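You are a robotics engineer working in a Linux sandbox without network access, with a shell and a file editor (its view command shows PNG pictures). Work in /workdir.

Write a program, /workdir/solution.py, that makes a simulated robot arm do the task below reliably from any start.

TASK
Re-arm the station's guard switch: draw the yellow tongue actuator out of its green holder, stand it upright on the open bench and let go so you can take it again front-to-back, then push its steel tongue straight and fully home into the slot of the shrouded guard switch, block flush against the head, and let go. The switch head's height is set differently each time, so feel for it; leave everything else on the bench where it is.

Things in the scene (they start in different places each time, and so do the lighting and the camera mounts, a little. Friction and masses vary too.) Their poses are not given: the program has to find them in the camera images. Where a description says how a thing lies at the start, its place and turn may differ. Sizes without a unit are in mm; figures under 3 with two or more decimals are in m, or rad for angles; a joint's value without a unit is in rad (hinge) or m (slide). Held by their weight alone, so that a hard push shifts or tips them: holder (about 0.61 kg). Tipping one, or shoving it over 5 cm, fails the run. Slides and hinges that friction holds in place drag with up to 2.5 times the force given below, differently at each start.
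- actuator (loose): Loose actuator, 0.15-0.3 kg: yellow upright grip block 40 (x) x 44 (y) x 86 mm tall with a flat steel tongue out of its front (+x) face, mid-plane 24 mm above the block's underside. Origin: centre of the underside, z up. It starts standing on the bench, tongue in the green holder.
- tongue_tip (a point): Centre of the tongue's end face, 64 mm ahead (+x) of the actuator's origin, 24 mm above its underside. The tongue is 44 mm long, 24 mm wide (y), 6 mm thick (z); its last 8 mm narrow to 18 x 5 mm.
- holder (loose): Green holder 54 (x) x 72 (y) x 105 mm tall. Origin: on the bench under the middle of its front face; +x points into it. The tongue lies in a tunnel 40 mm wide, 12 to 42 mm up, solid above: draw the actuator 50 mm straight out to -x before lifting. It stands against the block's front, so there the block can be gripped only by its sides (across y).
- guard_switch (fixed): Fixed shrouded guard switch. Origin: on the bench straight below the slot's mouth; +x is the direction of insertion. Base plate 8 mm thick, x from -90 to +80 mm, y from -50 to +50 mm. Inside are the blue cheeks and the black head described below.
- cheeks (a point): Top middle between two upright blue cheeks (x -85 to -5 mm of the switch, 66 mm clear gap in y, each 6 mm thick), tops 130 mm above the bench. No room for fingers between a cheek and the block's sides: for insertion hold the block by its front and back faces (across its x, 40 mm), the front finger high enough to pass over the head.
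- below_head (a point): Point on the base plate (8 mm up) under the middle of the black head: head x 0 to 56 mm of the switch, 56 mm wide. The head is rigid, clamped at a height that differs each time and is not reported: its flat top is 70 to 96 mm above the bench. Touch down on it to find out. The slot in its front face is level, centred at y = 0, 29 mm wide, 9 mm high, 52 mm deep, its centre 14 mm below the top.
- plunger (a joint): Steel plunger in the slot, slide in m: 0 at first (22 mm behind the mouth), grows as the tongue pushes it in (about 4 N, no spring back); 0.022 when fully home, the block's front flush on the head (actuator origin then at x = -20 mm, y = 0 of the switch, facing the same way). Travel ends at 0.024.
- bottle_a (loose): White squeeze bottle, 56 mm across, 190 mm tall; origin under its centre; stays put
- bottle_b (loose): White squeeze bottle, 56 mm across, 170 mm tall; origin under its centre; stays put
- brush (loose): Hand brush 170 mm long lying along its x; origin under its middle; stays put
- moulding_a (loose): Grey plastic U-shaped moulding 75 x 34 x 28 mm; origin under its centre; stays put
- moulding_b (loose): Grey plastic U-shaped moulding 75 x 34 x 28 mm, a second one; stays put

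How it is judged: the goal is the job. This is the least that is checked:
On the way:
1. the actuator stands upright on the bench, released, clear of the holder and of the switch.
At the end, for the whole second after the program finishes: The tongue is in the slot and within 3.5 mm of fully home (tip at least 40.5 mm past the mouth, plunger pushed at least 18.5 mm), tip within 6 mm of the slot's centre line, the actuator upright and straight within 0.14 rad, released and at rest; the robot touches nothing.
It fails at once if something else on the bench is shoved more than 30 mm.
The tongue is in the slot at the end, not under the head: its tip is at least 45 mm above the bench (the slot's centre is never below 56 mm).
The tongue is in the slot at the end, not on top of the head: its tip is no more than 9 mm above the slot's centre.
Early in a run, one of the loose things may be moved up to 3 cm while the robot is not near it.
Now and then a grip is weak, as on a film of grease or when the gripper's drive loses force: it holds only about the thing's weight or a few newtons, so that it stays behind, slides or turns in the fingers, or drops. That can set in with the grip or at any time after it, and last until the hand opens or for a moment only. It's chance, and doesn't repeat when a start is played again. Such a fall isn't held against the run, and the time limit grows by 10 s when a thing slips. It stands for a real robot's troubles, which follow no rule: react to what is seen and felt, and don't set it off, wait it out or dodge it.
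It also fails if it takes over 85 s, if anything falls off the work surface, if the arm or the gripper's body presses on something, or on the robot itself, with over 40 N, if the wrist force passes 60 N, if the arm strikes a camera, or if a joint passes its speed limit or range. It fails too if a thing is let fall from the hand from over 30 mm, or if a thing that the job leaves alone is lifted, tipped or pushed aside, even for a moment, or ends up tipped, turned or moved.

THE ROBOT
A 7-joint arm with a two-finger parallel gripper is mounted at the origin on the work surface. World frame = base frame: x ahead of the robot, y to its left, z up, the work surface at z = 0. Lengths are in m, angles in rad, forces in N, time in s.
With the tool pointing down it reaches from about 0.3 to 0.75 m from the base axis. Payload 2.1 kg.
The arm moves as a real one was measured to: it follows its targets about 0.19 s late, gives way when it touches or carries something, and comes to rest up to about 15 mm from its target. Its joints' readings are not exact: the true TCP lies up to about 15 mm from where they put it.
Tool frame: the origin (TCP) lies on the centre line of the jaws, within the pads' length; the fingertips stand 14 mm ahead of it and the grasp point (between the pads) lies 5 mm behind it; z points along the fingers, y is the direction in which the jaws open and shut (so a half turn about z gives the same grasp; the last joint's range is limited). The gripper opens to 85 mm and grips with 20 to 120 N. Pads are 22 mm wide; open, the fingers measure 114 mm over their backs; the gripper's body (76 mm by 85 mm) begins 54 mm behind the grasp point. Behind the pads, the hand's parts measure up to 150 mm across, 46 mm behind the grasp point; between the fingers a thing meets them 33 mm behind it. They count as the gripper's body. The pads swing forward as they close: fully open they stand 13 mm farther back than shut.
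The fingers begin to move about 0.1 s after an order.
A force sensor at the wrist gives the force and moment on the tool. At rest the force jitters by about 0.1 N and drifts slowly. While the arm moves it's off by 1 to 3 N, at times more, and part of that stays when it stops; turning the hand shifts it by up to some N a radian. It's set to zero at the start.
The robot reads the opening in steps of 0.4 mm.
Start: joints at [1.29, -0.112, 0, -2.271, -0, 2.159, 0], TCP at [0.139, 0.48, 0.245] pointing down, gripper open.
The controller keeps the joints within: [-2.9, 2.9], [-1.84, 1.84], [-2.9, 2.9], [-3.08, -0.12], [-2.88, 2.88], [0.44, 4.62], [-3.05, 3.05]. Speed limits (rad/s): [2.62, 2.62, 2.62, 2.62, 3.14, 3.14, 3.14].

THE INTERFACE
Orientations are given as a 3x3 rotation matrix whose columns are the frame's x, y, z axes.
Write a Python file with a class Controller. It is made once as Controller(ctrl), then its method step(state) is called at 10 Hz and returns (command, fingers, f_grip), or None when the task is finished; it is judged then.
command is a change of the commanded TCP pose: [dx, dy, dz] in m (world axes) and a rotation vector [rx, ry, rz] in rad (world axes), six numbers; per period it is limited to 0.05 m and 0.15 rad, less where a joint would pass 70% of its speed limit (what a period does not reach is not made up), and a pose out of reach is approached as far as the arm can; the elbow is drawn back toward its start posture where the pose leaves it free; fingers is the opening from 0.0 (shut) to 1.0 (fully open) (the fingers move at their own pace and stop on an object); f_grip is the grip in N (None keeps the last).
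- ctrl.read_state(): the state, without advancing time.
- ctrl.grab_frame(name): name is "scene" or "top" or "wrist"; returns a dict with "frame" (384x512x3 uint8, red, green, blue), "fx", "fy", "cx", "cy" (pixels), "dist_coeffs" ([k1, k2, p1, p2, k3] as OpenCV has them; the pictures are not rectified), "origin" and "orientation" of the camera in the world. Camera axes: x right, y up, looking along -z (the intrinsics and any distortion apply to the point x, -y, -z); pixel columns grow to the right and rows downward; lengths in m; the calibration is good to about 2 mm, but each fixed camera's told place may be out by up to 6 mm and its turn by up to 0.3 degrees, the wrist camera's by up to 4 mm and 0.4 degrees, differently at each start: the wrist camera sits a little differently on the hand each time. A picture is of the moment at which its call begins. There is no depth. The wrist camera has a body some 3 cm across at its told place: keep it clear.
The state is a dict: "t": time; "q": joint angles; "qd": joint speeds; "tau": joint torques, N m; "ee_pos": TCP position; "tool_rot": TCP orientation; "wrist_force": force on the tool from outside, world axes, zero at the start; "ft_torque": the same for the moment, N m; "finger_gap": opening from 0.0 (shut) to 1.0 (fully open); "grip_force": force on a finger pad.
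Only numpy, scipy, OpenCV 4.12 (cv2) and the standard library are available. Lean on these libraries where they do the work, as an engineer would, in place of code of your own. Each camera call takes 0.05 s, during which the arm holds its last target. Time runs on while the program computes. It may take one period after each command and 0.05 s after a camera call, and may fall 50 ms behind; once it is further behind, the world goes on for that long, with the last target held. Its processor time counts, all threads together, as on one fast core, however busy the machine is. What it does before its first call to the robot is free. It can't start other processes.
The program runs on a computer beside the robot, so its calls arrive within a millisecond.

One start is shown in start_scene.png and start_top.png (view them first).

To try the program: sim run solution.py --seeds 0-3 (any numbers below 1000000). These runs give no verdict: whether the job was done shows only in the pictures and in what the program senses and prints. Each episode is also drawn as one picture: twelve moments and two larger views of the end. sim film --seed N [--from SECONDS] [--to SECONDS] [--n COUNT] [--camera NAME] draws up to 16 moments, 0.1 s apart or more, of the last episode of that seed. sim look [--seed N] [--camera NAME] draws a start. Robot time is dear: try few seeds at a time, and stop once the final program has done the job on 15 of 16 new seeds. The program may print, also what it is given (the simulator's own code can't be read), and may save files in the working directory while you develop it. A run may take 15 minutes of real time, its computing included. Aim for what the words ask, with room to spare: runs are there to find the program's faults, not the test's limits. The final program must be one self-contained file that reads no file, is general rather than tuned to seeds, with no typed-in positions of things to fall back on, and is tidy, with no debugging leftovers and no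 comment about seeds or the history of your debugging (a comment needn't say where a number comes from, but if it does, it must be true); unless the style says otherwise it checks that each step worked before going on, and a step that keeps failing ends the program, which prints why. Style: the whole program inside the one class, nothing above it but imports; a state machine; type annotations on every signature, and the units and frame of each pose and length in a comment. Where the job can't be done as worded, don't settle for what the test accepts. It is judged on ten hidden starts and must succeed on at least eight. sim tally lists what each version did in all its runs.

View /workdir/start_scene.png

View /workdir/start_top.png

```bash
cd /workdir; ls -la; sim --help; sim run --help; sim look --help; sim film --help; nproc; python3 -c "import cv2,scipy;print(cv2.__version__,scipy.__version__)"
```

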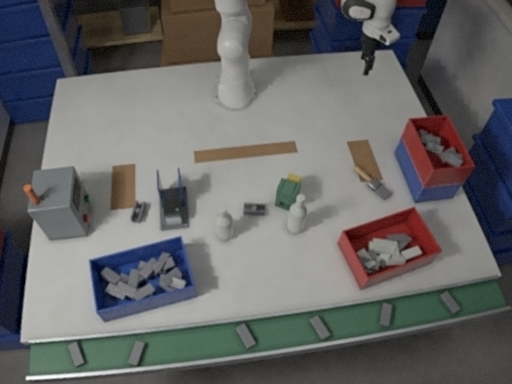

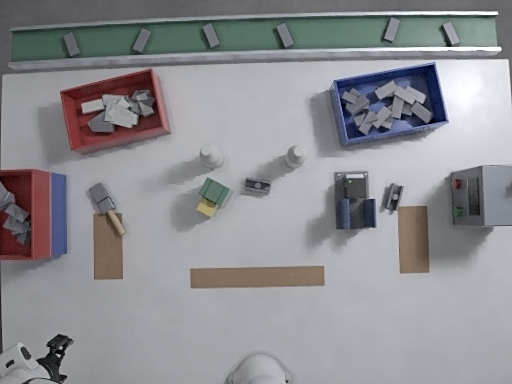

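```text
total 508
drwxr-xr-x  3 agent agent   4096 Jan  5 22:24 .
drwxr-xr-x 23 root  root    4096 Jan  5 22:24 ..
drwxr-xr-x  2 agent agent   4096 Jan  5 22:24 pics
-rw-r--r--  1 agent agent 263620 Jan  1  1970 start_scene.png
-rw-r--r--  1 agent agent 239140 Jan  1  1970 start_top.png
usage: sim [-h] {run,look,film,tally} ...

positional arguments:
  {run,look,film,tally}

options:
  -h, --help            show this help message and exit
usage: sim run [-h] [--seeds SEEDS] [--film] program

positional arguments:
  program

options:
  -h, --help     show this help message and exit
  --seeds SEEDS
  --film
usage: sim look [-h] [--seed SEED] [--camera CAMERA]

options:
  -h, --help       show this help message and exit
  --seed SEED
  --camera CAMERA
usage: sim film [-h] [--seed SEED] [--from START] [--to STOP] [--n N]
                [--camera CAMERA]

options:
  -h, --help       show this help message and exit
  --seed SEED
  --from START
  --to STOP
  --n N
  --camera CAMERA
4
4.12.0 1.16.1
```

```bash
cd /workdir; for s in 0 1 2 3 4 5 6 7 8; do sim look --seed $s --camera top; done; sim look --seed 0 --camera wrist; sim look --seed 1; ls pics; sim tally
```

```text
picture: /workdir/pics/look_1.png
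picture: /workdir/pics/look_2.png
picture: /workdir/pics/look_3.png
picture: /workdir/pics/look_4.png
picture: /workdir/pics/look_5.png
picture: /workdir/pics/look_6.png
picture: /workdir/pics/look_7.png
picture: /workdir/pics/look_8.png
picture: /workdir/pics/look_9.png
picture: /workdir/pics/look_10.png
picture: /workdir/pics/look_11.png
look_1.png
look_10.png
look_11.png
look_2.png
look_3.png
look_4.png
look_5.png
look_6.png
look_7.png
look_8.png
look_9.png
no runs yet
```

```bash
cd /workdir; python3 -c "
import cv2,numpy as np
im=[cv2.imread(f'pics/look_{i}.png') for i in range(1,12)]
print([i.shape for i in im])
cv2.imwrite('m.png',np.vstack([np.hstack(im[i*3:i*3+3]) for i in range(3)]))
"
```

View /workdir/m.png

View /workdir/pics/look_10.png

```text
[(384, 512, 3), (384, 512, 3), (384, 512, 3), (384, 512, 3), (384, 512, 3), (384, 512, 3), (384, 512, 3), (384, 512, 3), (384, 512, 3), (384, 512, 3), (384, 512, 3)]
```

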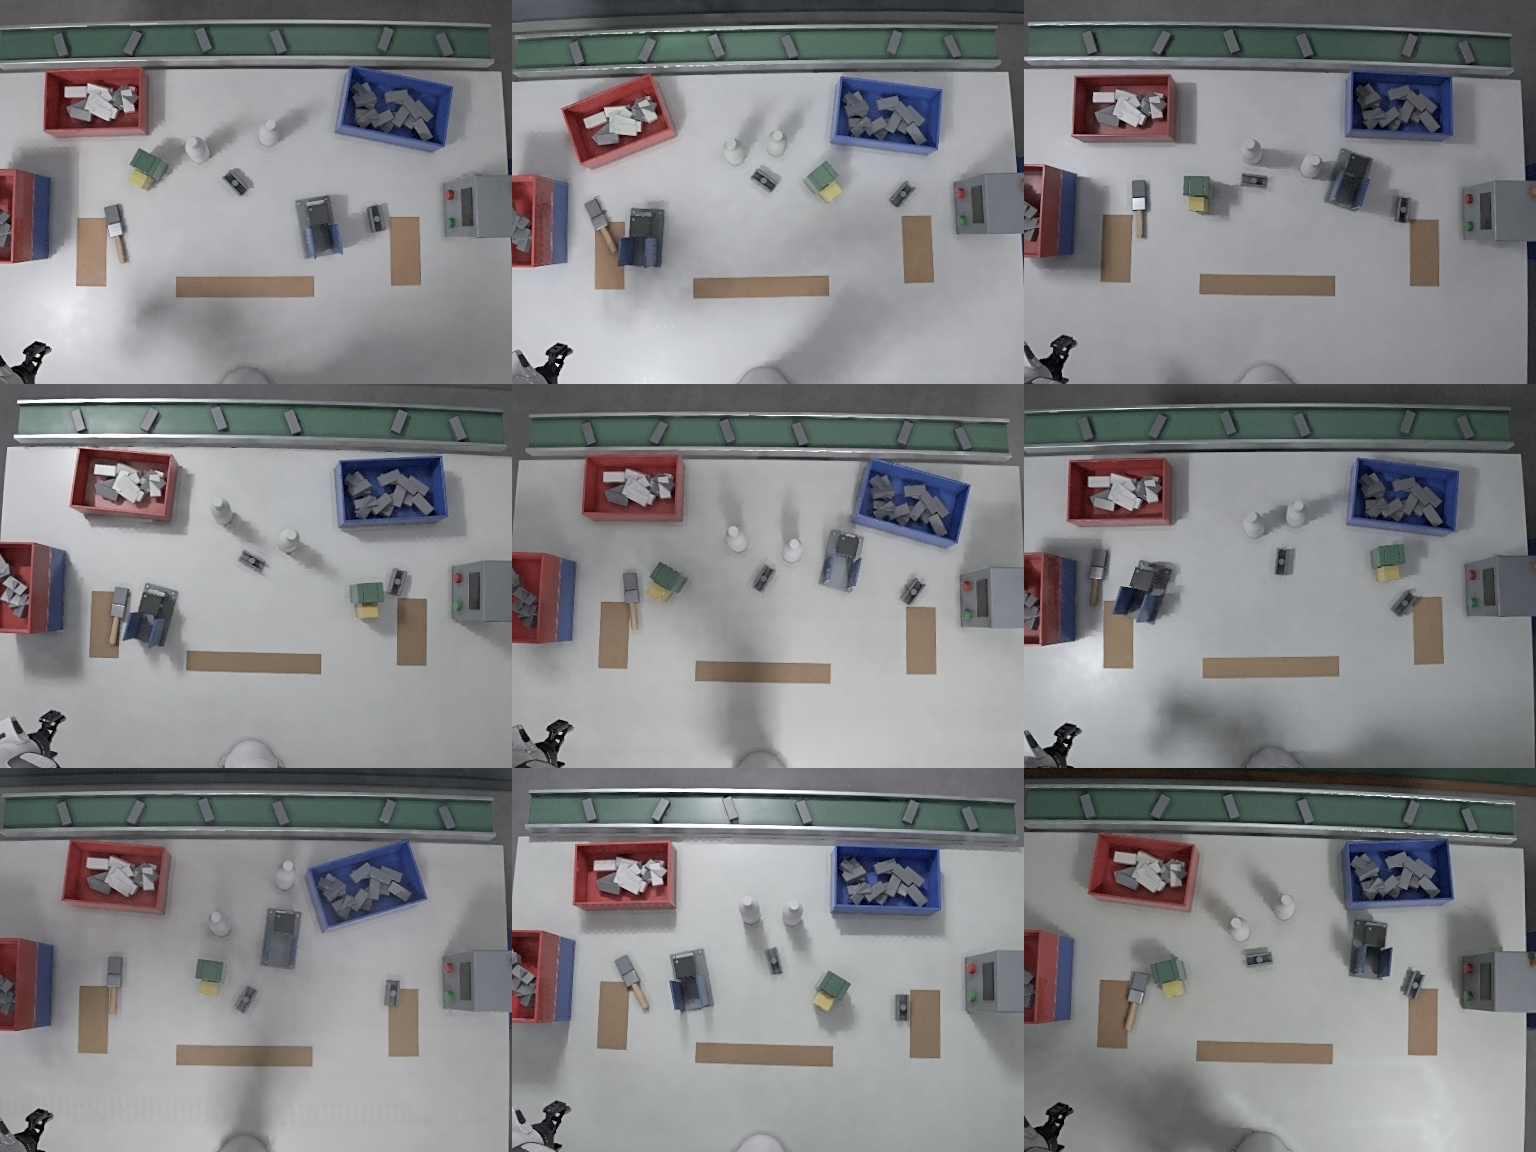

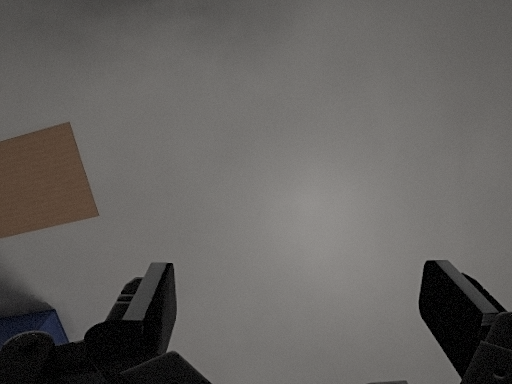

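```bash
cd /workdir; mkdir -p data; cat > p0.py <<'E'
import numpy as np, pickle, time
np.set_printoptions(precision=4,suppress=True)
class Controller:
    def __init__(s,c): s.c=c
    def step(s,st):
        print(st)
        d={'st':st}
        for n in ('scene','top','wrist'):
            f=s.c.grab_frame(n); d[n]=f
            print(n,{k:v for k,v in f.items() if k!='frame'})
        R=np.array(st['tool_rot']);print(R.T@(np.array(f['origin'])-st['ee_pos']),R.T@np.array(f['orientation']))
        pickle.dump(d,open(f'data/p0_{time.time():.3f}.pkl','wb'))
        return None
E
sim run p0.py --seeds 0-1; ls data
```

```text
seed 0: ran (1.45 s)
  peaks (forces smoothed over 0.04 s; joint_speed as a share of its limit): {'wrist_N': 0.04, 'joint_speed': 0.0}
  printed:
    {'t': 0.0, 'q': array([ 1.29  , -0.1127, -0.0001, -2.2701, -0.    ,  2.1593,  0.0001]), 'qd': array([-0.0016, -0.0004, -0.0014, -0.0003,  0.0008,  0.0018,  0.0004]), 'tau': array([ -0.0047, -26.6814,  -0.0656,  22.5538,   0.6562,   2.3037,
            -0.0142]), 'ee_pos': array([0.1388, 0.4808, 0.2462]), 'tool_rot': array([[ 0.2773,  0.9608,  0.0005],
           [ 0.9608, -0.2773,  0.0018],
           [ 0.0019, -0.    , -1.    ]]), 'wrist_force': array([0., 0., 0.]), 'ft_torque': array([-0.0031, -0.002 , -0.0046]), 'grip_force': 0.0, 'finger_gap': 0.9988992974238876}
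    scene {'fx': 443.5193114208913, 'fy': 443.5193114208913, 'cx': 248.58379982347964, 'cy': 188.04893405544374, 'dist_coeffs': array([-0.1643,  0.    ,  0.    ,  0.    ,  0.    ]), 'origin': array([ 1.3575, -0.1486,  1.3556]), 'orientation': array([[ 0.1598, -0.8289,  0.5361],
           [ 0.9871,  0.1315, -0.0909],
           [ 0.0048,  0.5437,  0.8393]])}
    top {'fx': 446.21185511166334, 'fy': 446.21185511166334, 'cx': 255.0343536996237, 'cy': 192.54760687382156, 'dist_coeffs': array([-0.0873,  0.    ,  0.    ,  0.    ,  0.    ]), 'origin': array([ 0.4702, -0.0266,  1.3035]), 'orientation': array([[-0.0074,  0.9966, -0.0815],
           [-1.    , -0.0072,  0.0025],
           [ 0.0019,  0.0815,  0.9967]])}
    wrist {'fx': 422.02260770775, 'fy': 422.02260770775, 'cx': 252.9302303959968, 'cy': 188.25609863039642, 'dist_coeffs': array([-0.1534,  0.    ,  0.    ,  0.    ,  0.    ]), 'origin': array([0.1343, 0.4104, 0.3741]), 'orientation': array([[-0.9608, -0.2665, -0.0757],
           [ 0.2771, -0.9245, -0.2618],
           [-0.0002, -0.2725,  0.9621]])}
    [-0.0687  0.0152 -0.128 ] [[-0.0003 -0.9627 -0.2707]
     [-1.      0.0003 -0.0002]
     [ 0.0003  0.2707 -0.9627]]
seed 1: ran (1.45 s)
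  peaks (forces smoothed over 0.04 s; joint_speed as a share of its limit): {'wrist_N': 0.04, 'joint_speed': 0.0}
  printed:
    {'t': 0.0, 'q': array([ 1.29  , -0.1127, -0.0002, -2.2701,  0.    ,  2.1594, -0.    ]), 'qd': array([-0.0014,  0.0002,  0.0016,  0.0011,  0.001 ,  0.0006,  0.0009]), 'tau': array([ -0.0009, -26.6529,  -0.0519,  22.5877,   0.6816,   2.3147,
            -0.0147]), 'ee_pos': array([0.1388, 0.4808, 0.2462]), 'tool_rot': array([[ 0.2773,  0.9608,  0.0005],
           [ 0.9608, -0.2773,  0.0019],
           [ 0.0019, -0.    , -1.    ]]), 'wrist_force': array([0., 0., 0.]), 'ft_torque': array([ 0.0045, -0.0104,  0.0031]), 'grip_force': 0.0, 'finger_gap': 0.9988992974238876}
    scene {'fx': 443.5193114208913, 'fy': 443.5193114208913, 'cx': 248.58379982347964, 'cy': 188.04893405544374, 'dist_coeffs': array([-0.1643,  0.    ,  0.    ,  0.    ,  0.    ]), 'origin': array([ 1.3603, -0.17  ,  1.3172]), 'orientation': array([[ 0.1926, -0.8168,  0.5438],
           [ 0.9813,  0.1565, -0.1124],
           [ 0.0067,  0.5553,  0.8316]])}
    top {'fx': 446.21185511166334, 'fy': 446.21185511166334, 'cx': 255.0343536996237, 'cy': 192.54760687382156, 'dist_coeffs': array([-0.0873,  0.    ,  0.    ,  0.    ,  0.    ]), 'origin': array([ 0.4527, -0.0161,  1.3246]), 'orientation': array([[-0.0201,  0.9957, -0.0907],
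           [-0.9998, -0.0203, -0.001 ],
           [-0.0028,  0.0906,  0.9959]])}
    wrist {'fx': 422.02260770775, 'fy': 422.02260770775, 'cx': 252.9302303959968, 'cy': 188.25609863039642, 'dist_coeffs': array([-0.1534,  0.    ,  0.    ,  0.    ,  0.    ]), 'origin': array([0.1343, 0.4104, 0.3741]), 'orientation': array([[-0.9608, -0.2665, -0.0757],
           [ 0.2771, -0.9245, -0.2618],
           [-0.0002, -0.2725,  0.9621]])}
    [-0.0687  0.0152 -0.1281] [[-0.0002 -0.9627 -0.2707]
     [-1.      0.0003 -0.0002]
     [ 0.0003  0.2707 -0.9627]]
2 run
p0_1799188052.487.pkl
p0_1799188052.584.pkl
```

```bash
cd /workdir; python3 -c "
import cv2,numpy as np
im=[cv2.imread(f'pics/look_{i}.png') for i in range(1,10)]
sw=[(318,228),(130,238),(326,180),(152,232),(330,176),(120,206),(282,170),(178,212),(346,180)]
ho=[(147,168),(312,182),(172,192),(367,216),(154,198),(364,178),(210,208),(320,222),(145,208)]
def cr(i,c): return cv2.resize(i[c[1]-42:c[1]+42,c[0]-42:c[0]+42],None,fx=3,fy=3,interpolation=cv2.INTER_CUBIC)
L=[cr(i,c) for i,c in zip(im,sw)]+[cr(i,c) for i,c in zip(im,ho)]
cv2.imwrite('m.png',np.vstack([np.hstack(L[i*6:i*6+6]) for i in range(3)]))
"
```

View /workdir/m.png

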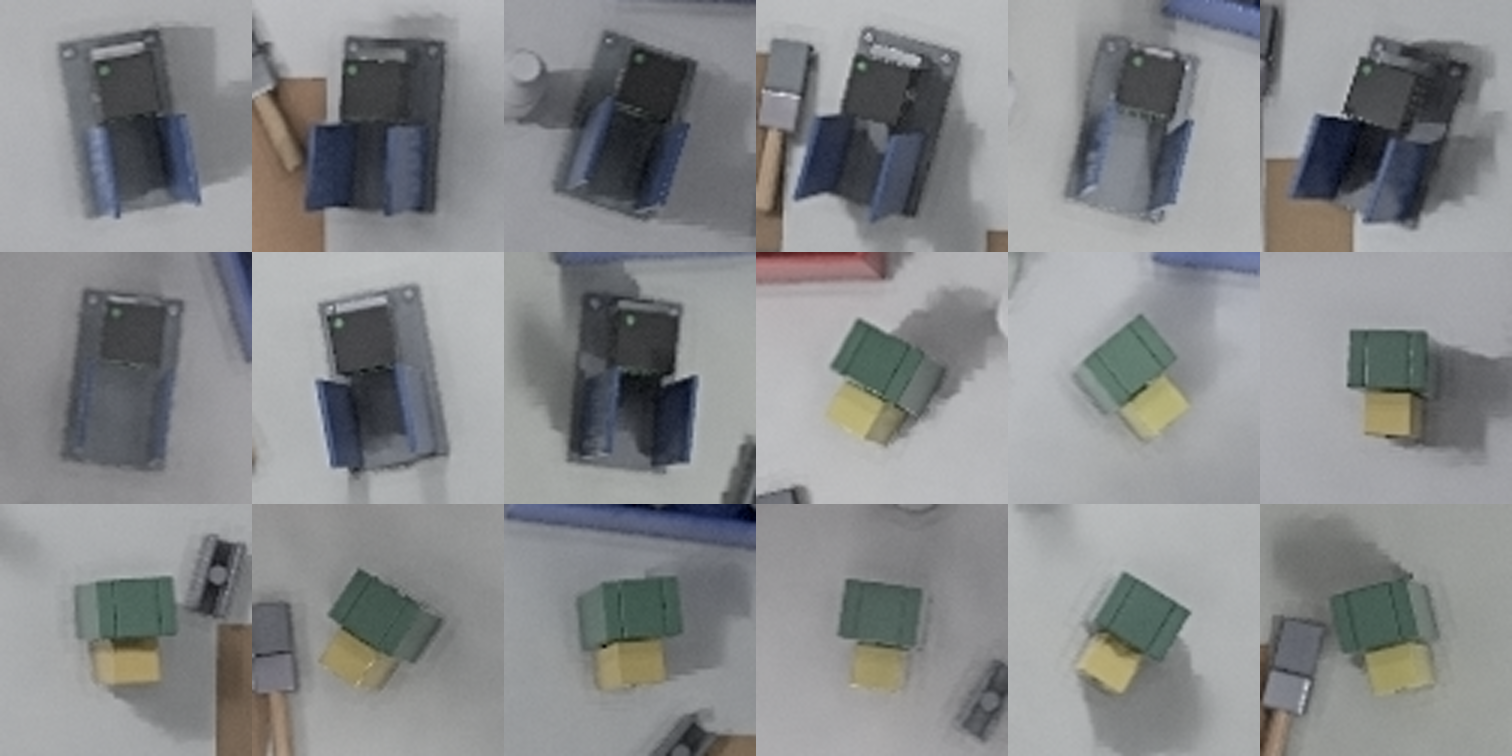

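```bash
cd /workdir; sed -i '/print(/d' p0.py; cd data; i=0; for f in $(ls p0_*); do python3 -c "
import pickle;print(pickle.load(open('$f','rb'))['top']['origin'])"; mv $f s$i.pkl; i=$((i+1)); done; cd ..; for s in 2 3 4 5 6 7 8 9 10 11 12 13; do sim run p0.py --seeds $s >/dev/null; mv data/p0_* data/s$s.pkl; done; python3 -c "
import cv2,numpy as np,pickle
D=[pickle.load(open(f'data/s{i}.pkl','rb')) for i in range(14)]
L=[d['top']['frame'] for d in D[9:]]+[D[i]['scene']['frame'] for i in (1,5,6,9)]
cv2.imwrite('m.png',np.vstack([np.hstack(L[i*3:i*3+3]) for i in range(3)])[...,::-1])
"
```

View /workdir/m.png

```text
[ 0.45273968 -0.01605688  1.32455275]
[ 0.4702457  -0.02662942  1.30349335]
```

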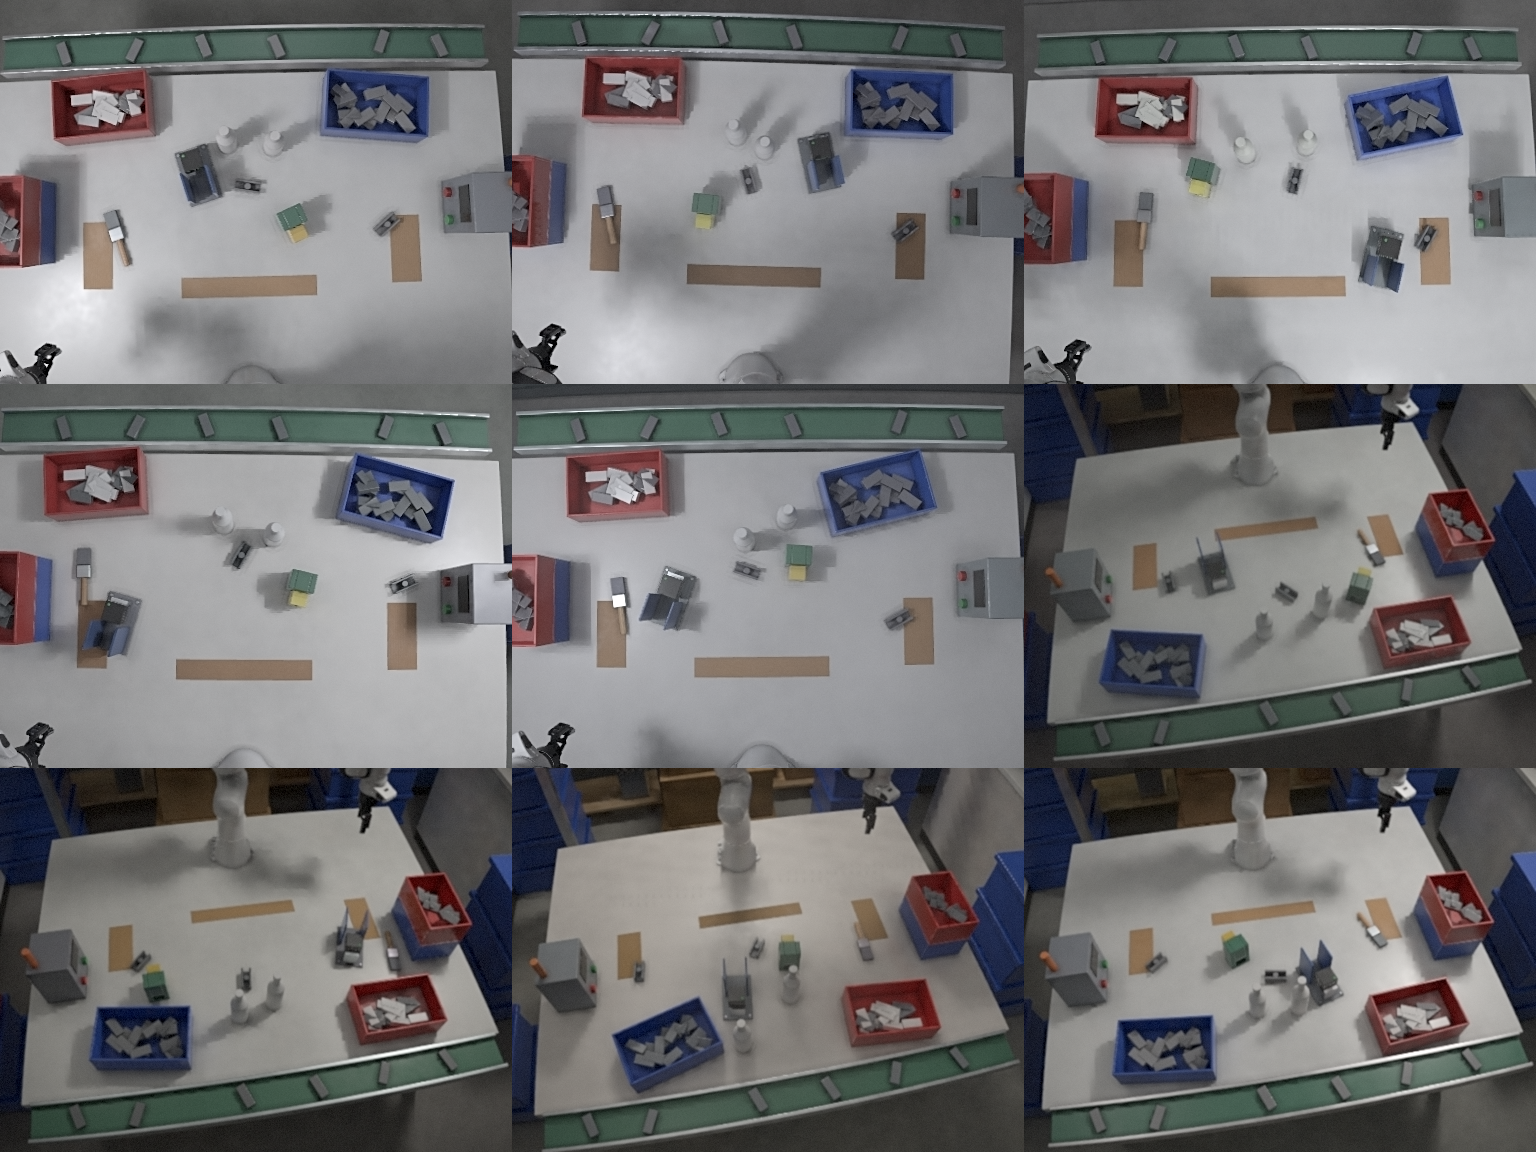

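```bash
cd /workdir; mv data/s0.pkl data/t; mv data/s1.pkl data/s0.pkl; mv data/t data/s1.pkl; cat > v0.py <<'E'
import cv2,numpy as np,pickle
D=[pickle.load(open(f'data/s{i}.pkl','rb')) for i in range(14)]
L=[]
for i in (0,1,4,6,8,12):
    f=cv2.GaussianBlur(D[i]['top']['frame'].astype(np.float32),(0,0),0.7)
    m=np.median(f.reshape(-1,3),0); f=f/m
    r,g,b=f[...,0],f[...,1],f[...,2]; s=f.mean(2)+0.1
    blue=(b-r)/s; yel=(np.minimum(r,g)-b-1.0*np.abs(r-g))/s; gr=(g-np.maximum(r,b))/s
    L.append(np.clip(np.dstack([blue*500,gr*1500,yel*800]),0,255)[60:330].astype(np.uint8))
cv2.imwrite('m.png',cv2.resize(np.vstack([np.hstack(L[i*2:i*2+2]) for i in range(3)]),None,fx=1.5,fy=1.5))
E
python3 v0.py
```

View /workdir/m.png

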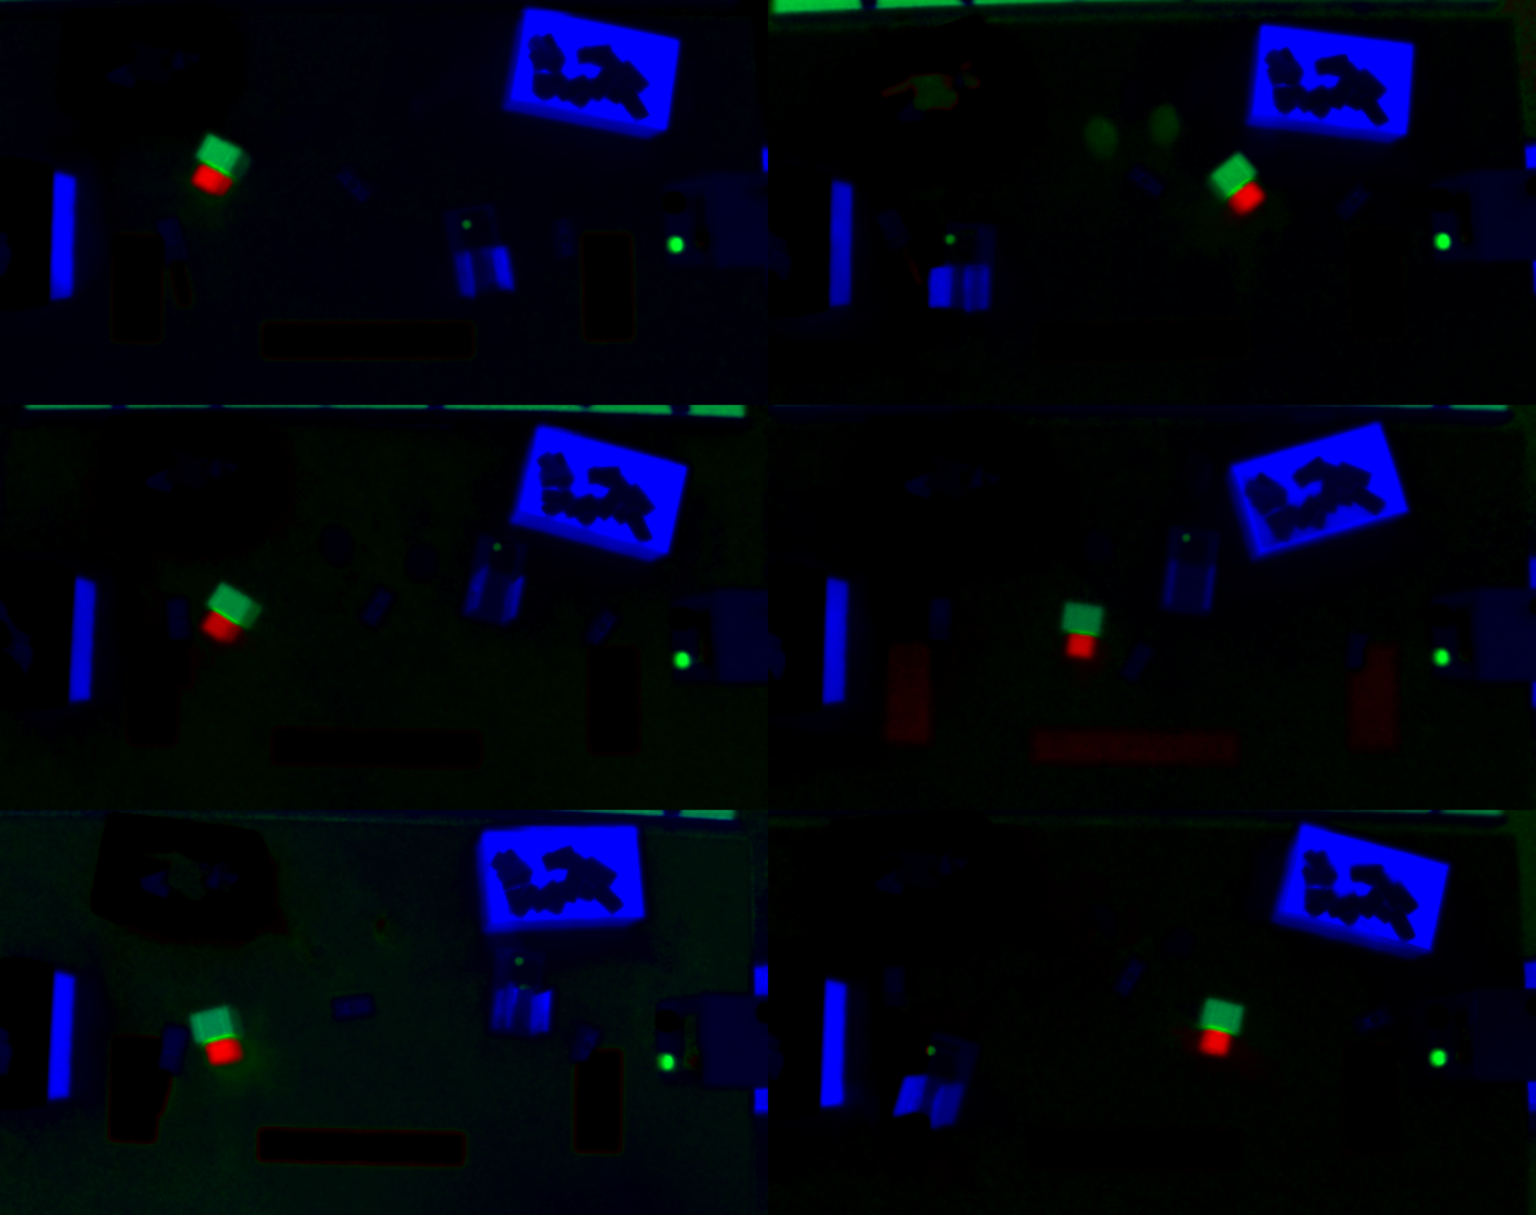

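```bash
cd /workdir; cat > vis.py <<'E'
import cv2,numpy as np,pickle,time
from scipy import ndimage
from scipy.spatial.transform import Rotation as Rot
def project(c,P):
    q=(P-c['origin'])@c['orientation']; d=np.maximum(-q[...,2],1e-3)
    x,y=q[...,0]/d,-q[...,1]/d; k=1+c['dist_coeffs'][0]*np.minimum(x*x+y*y,1.5)
    return np.stack([c['fx']*x*k+c['cx'],c['fy']*y*k+c['cy']],-1)
def unproj(c,px,z):
    K=np.array([[c['fx'],0,c['cx']],[0,c['fy'],c['cy']],[0,0,1]])
    n=cv2.undistortPoints(np.asarray(px,float).reshape(-1,1,2),K,c['dist_coeffs']).reshape(-1,2)
    d=np.c_[n[:,0],-n[:,1],-np.ones(len(n))]@c['orientation'].T
    return c['origin']+d*((z-c['origin'][2])/d[:,2:])
def feats(c):
    f=cv2.GaussianBlur(c['frame'].astype(np.float32),(0,0),0.7)
    f/=np.median(f[::4,::4].reshape(-1,3),0)
    r,g,b=cv2.split(f); v=(r+g+b)/3; s=v+0.1
    return dict(v=v,blue=(b-r)/s,yel=(np.minimum(r,g)-b-np.abs(r-g))/s,green=(g-np.maximum(r,b))/s)
def place(poses,pts):
    c,s=np.cos(poses[:,2:3]),np.sin(poses[:,2:3])
    return np.stack([poses[:,:1]+c*pts[:,0]-s*pts[:,1],poses[:,1:2]+s*pts[:,0]+c*pts[:,1],0*c+pts[:,2]],-1)
def samp(img,px): return cv2.remap(img,px.astype(np.float32),None,cv2.INTER_LINEAR,borderMode=cv2.BORDER_REPLICATE)
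def grid(*a): return np.stack(np.meshgrid(*a,indexing='ij'),-1).reshape(-1,len(a)).astype(float)
def coarse_holder(c):
    F=feats(c)
    y=cv2.blur(np.clip(F['yel'],0,.3),(11,11)); v,u=np.unravel_index(y.argmax(),y.shape)
    p=unproj(c,[u,v],.07)[0]
    top=grid([-.015,0,.015],[-.017,0,.017],[.086]); g=grid([.026,.047,.068],[-.03,-.01,.01,.03],[.105])
    H=grid(p[0]+np.arange(-4,5)*.003,p[1]+np.arange(-4,5)*.003,np.arange(-36,36)*np.pi/36)
    sc=samp(F['yel'],project(c,place(H,top))).mean(1)+2*samp(F['green'],project(c,place(H,g))).mean(1)
    return H[sc.argmax()],sc.max()
def coarse_switch(c):
    F=feats(c)
    dark=np.clip(1-F['v']-2*np.abs(F['blue']),0,.6); blue=np.clip(F['blue'],0,.35)
    d=cv2.blur(dark,(15,15)); near=cv2.dilate(blue,np.ones((61,61)))
    pk=np.argwhere((d==cv2.dilate(d,np.ones((15,15))))&(d>.2)&(near>.12))
    P=unproj(c,pk[:,::-1],.083); r=np.hypot(P[:,0],P[:,1]); P=P[(r>.3)&(r<.85)]
    head=grid([-.022,0,.022],[-.022,0,.022],[.083]); o=np.array([.028,0,0])
    ck=[grid([-.08,-.057,-.033,-.01],[s*.036],[.06,.09,.12])-o for s in(-1,1)]
    ring=np.r_[grid([-.06,0,.06],[-.09,.09],[.06]),grid([-.115,.1],[-.04,0,.04],[.03])]-o
    def score(H):
        S=lambda im,p: samp(im,project(c,place(H,p))).mean(1)
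        return np.maximum(np.minimum(S(blue,ck[0]),S(blue,ck[1]))-S(blue,ring),0)*np.maximum(S(dark,head)-.5*S(dark,ring),0)
    best=[]
    for p in P:
        H=grid(p[0]+np.arange(-2,3)*.009,p[1]+np.arange(-2,3)*.009,np.arange(-18,18)*np.pi/18); s=score(H); best.append((s.max(),H[s.argmax()]))
    best.sort(key=lambda b:-b[0]); h=best[0][1]
    H=h+grid(np.arange(-5,6)*.003,np.arange(-5,6)*.003,np.arange(-6,7)*.035); s=score(H); h=H[s.argmax()].copy()
    sec=[b[0] for b in best if np.hypot(*(b[1]-h)[:2])>.03]
    h[:2]-=.028*np.array([np.cos(h[2]),np.sin(h[2])])
    return h,s.max(),len(P),sec[:1]
E
cat > v1.py <<'E'
from vis import *
np.set_printoptions(precision=3,suppress=True)
L=[]
for i in range(14):
    c=pickle.load(open(f'data/s{i}.pkl','rb'))['top']; t=time.process_time()
    a=coarse_holder(c); b=coarse_switch(c); print(i,a,b,time.process_time()-t)
    im=cv2.resize(c['frame'],None,fx=3,fy=3,interpolation=cv2.INTER_CUBIC)
    def rect(h,x0,x1,y0,y1,z):
        p=project(c,place(h[None],np.array([[x0,y0,z],[x1,y0,z],[x1,y1,z],[x0,y1,z]]))[0])*3+1
        cv2.polylines(im,[p.round().astype(np.int32)],True,(255,0,0)); return p.mean(0).astype(int)
    rect(a[0],-.02,.02,-.022,.022,.086); p=rect(a[0],.02,.074,-.036,.036,.105)
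    rect(b[0],-.085,-.005,-.036,.036,.13);rect(b[0],0,.056,-.028,.028,.083); q=rect(b[0],-.09,.08,-.05,.05,.008)
    for p in (p,q): L.append(im[p[1]-110:p[1]+110,p[0]-110:p[0]+110])
cv2.imwrite('m.png',np.vstack([np.hstack(L[i*7:i*7+7]) for i in range(4)])[...,::-1])
E
python3 v1.py
```

View /workdir/m.png

```text
0 (array([ 0.611,  0.291, -0.524]), np.float32(0.44968933)) (array([ 0.485, -0.209,  0.175]), np.float32(0.10240698), 4, [np.float32(0.003983863)]) 0.09738471399999993
1 (array([ 0.565, -0.193,  0.611]), np.float32(0.44319057)) (array([ 0.454,  0.335, -0.035]), np.float32(0.11773993), 8, [np.float32(0.03566056)]) 0.03249551500000003
2 (array([0.54 , 0.197, 0.087]), np.float32(0.36682045)) (array([ 0.631, -0.244, -0.279]), np.float32(0.13747343), 11, [np.float32(0.08892571)]) 0.036055927999999904
3 (array([ 0.465, -0.326,  0.087]), np.float32(0.35076922)) (array([ 0.44 ,  0.296, -0.314]), np.float32(0.114962086), 12, [np.float32(0.024691472)]) 0.033265616
4 (array([ 0.527,  0.297, -0.611]), np.float32(0.37830487)) (array([ 0.636, -0.229, -0.21 ]), np.float32(0.082208626), 9, [np.float32(0.026998214)]) 0.031204173999999973
5 (array([ 0.564, -0.338,  0.087]), np.float32(0.42677265)) (array([ 0.538,  0.333, -0.524]), np.float32(0.09724722), 13, [np.float32(0.08627416)]) 0.03726221900000004
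6 (array([ 0.494,  0.098, -0.087]), np.float32(0.31644213)) (array([ 0.65 , -0.107, -0.105]), np.float32(0.06512401), 5, [np.float32(0.006004935)]) 0.024099738999999953
7 (array([ 0.458, -0.166, -0.524]), np.float32(0.3354155)) (array([0.513, 0.221, 0.175]), np.float32(0.10443168), 7, [np.float32(0.03127497)]) 0.0257257099999999
8 (array([0.479, 0.26 , 0.262]), np.float32(0.45292813)) (array([ 0.617, -0.306, -0.07 ]), np.float32(0.086037256), 6, [np.float32(0.029559812)]) 0.02582936899999999
9 (array([ 0.46 , -0.14 ,  0.436]), np.float32(0.34140363)) (array([0.65 , 0.149, 0.279]), np.float32(0.10399311), 7, [np.float32(0.010044771)]) 0.028190032000000143
10 (array([ 0.46 ,  0.144, -0.087]), np.float32(0.40171713)) (array([ 0.65 , -0.191,  0.209]), np.float32(0.10780188), 20, [np.float32(0.086438455)]) 0.048244637000000035
11 (array([ 0.581,  0.221, -0.262]), np.float32(0.485493)) (array([ 0.386, -0.309, -0.21 ]), np.float32(0.10514408), 6, [np.float32(0.039602213)]) 0.02660916999999996
12 (array([ 0.509, -0.143, -0.262]), np.float32(0.40676445)) (array([ 0.441,  0.376, -0.314]), np.float32(0.13406277), 10, [np.float32(0.10171034)]) 0.03343905599999997
13 (array([ 0.576, -0.102, -0.087]), np.float32(0.37148756)) (array([ 0.789, -0.243, -2.653]), np.float32(0.051408768), 9, [np.float32(0.039130624)]) 0.029613703000000102
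```

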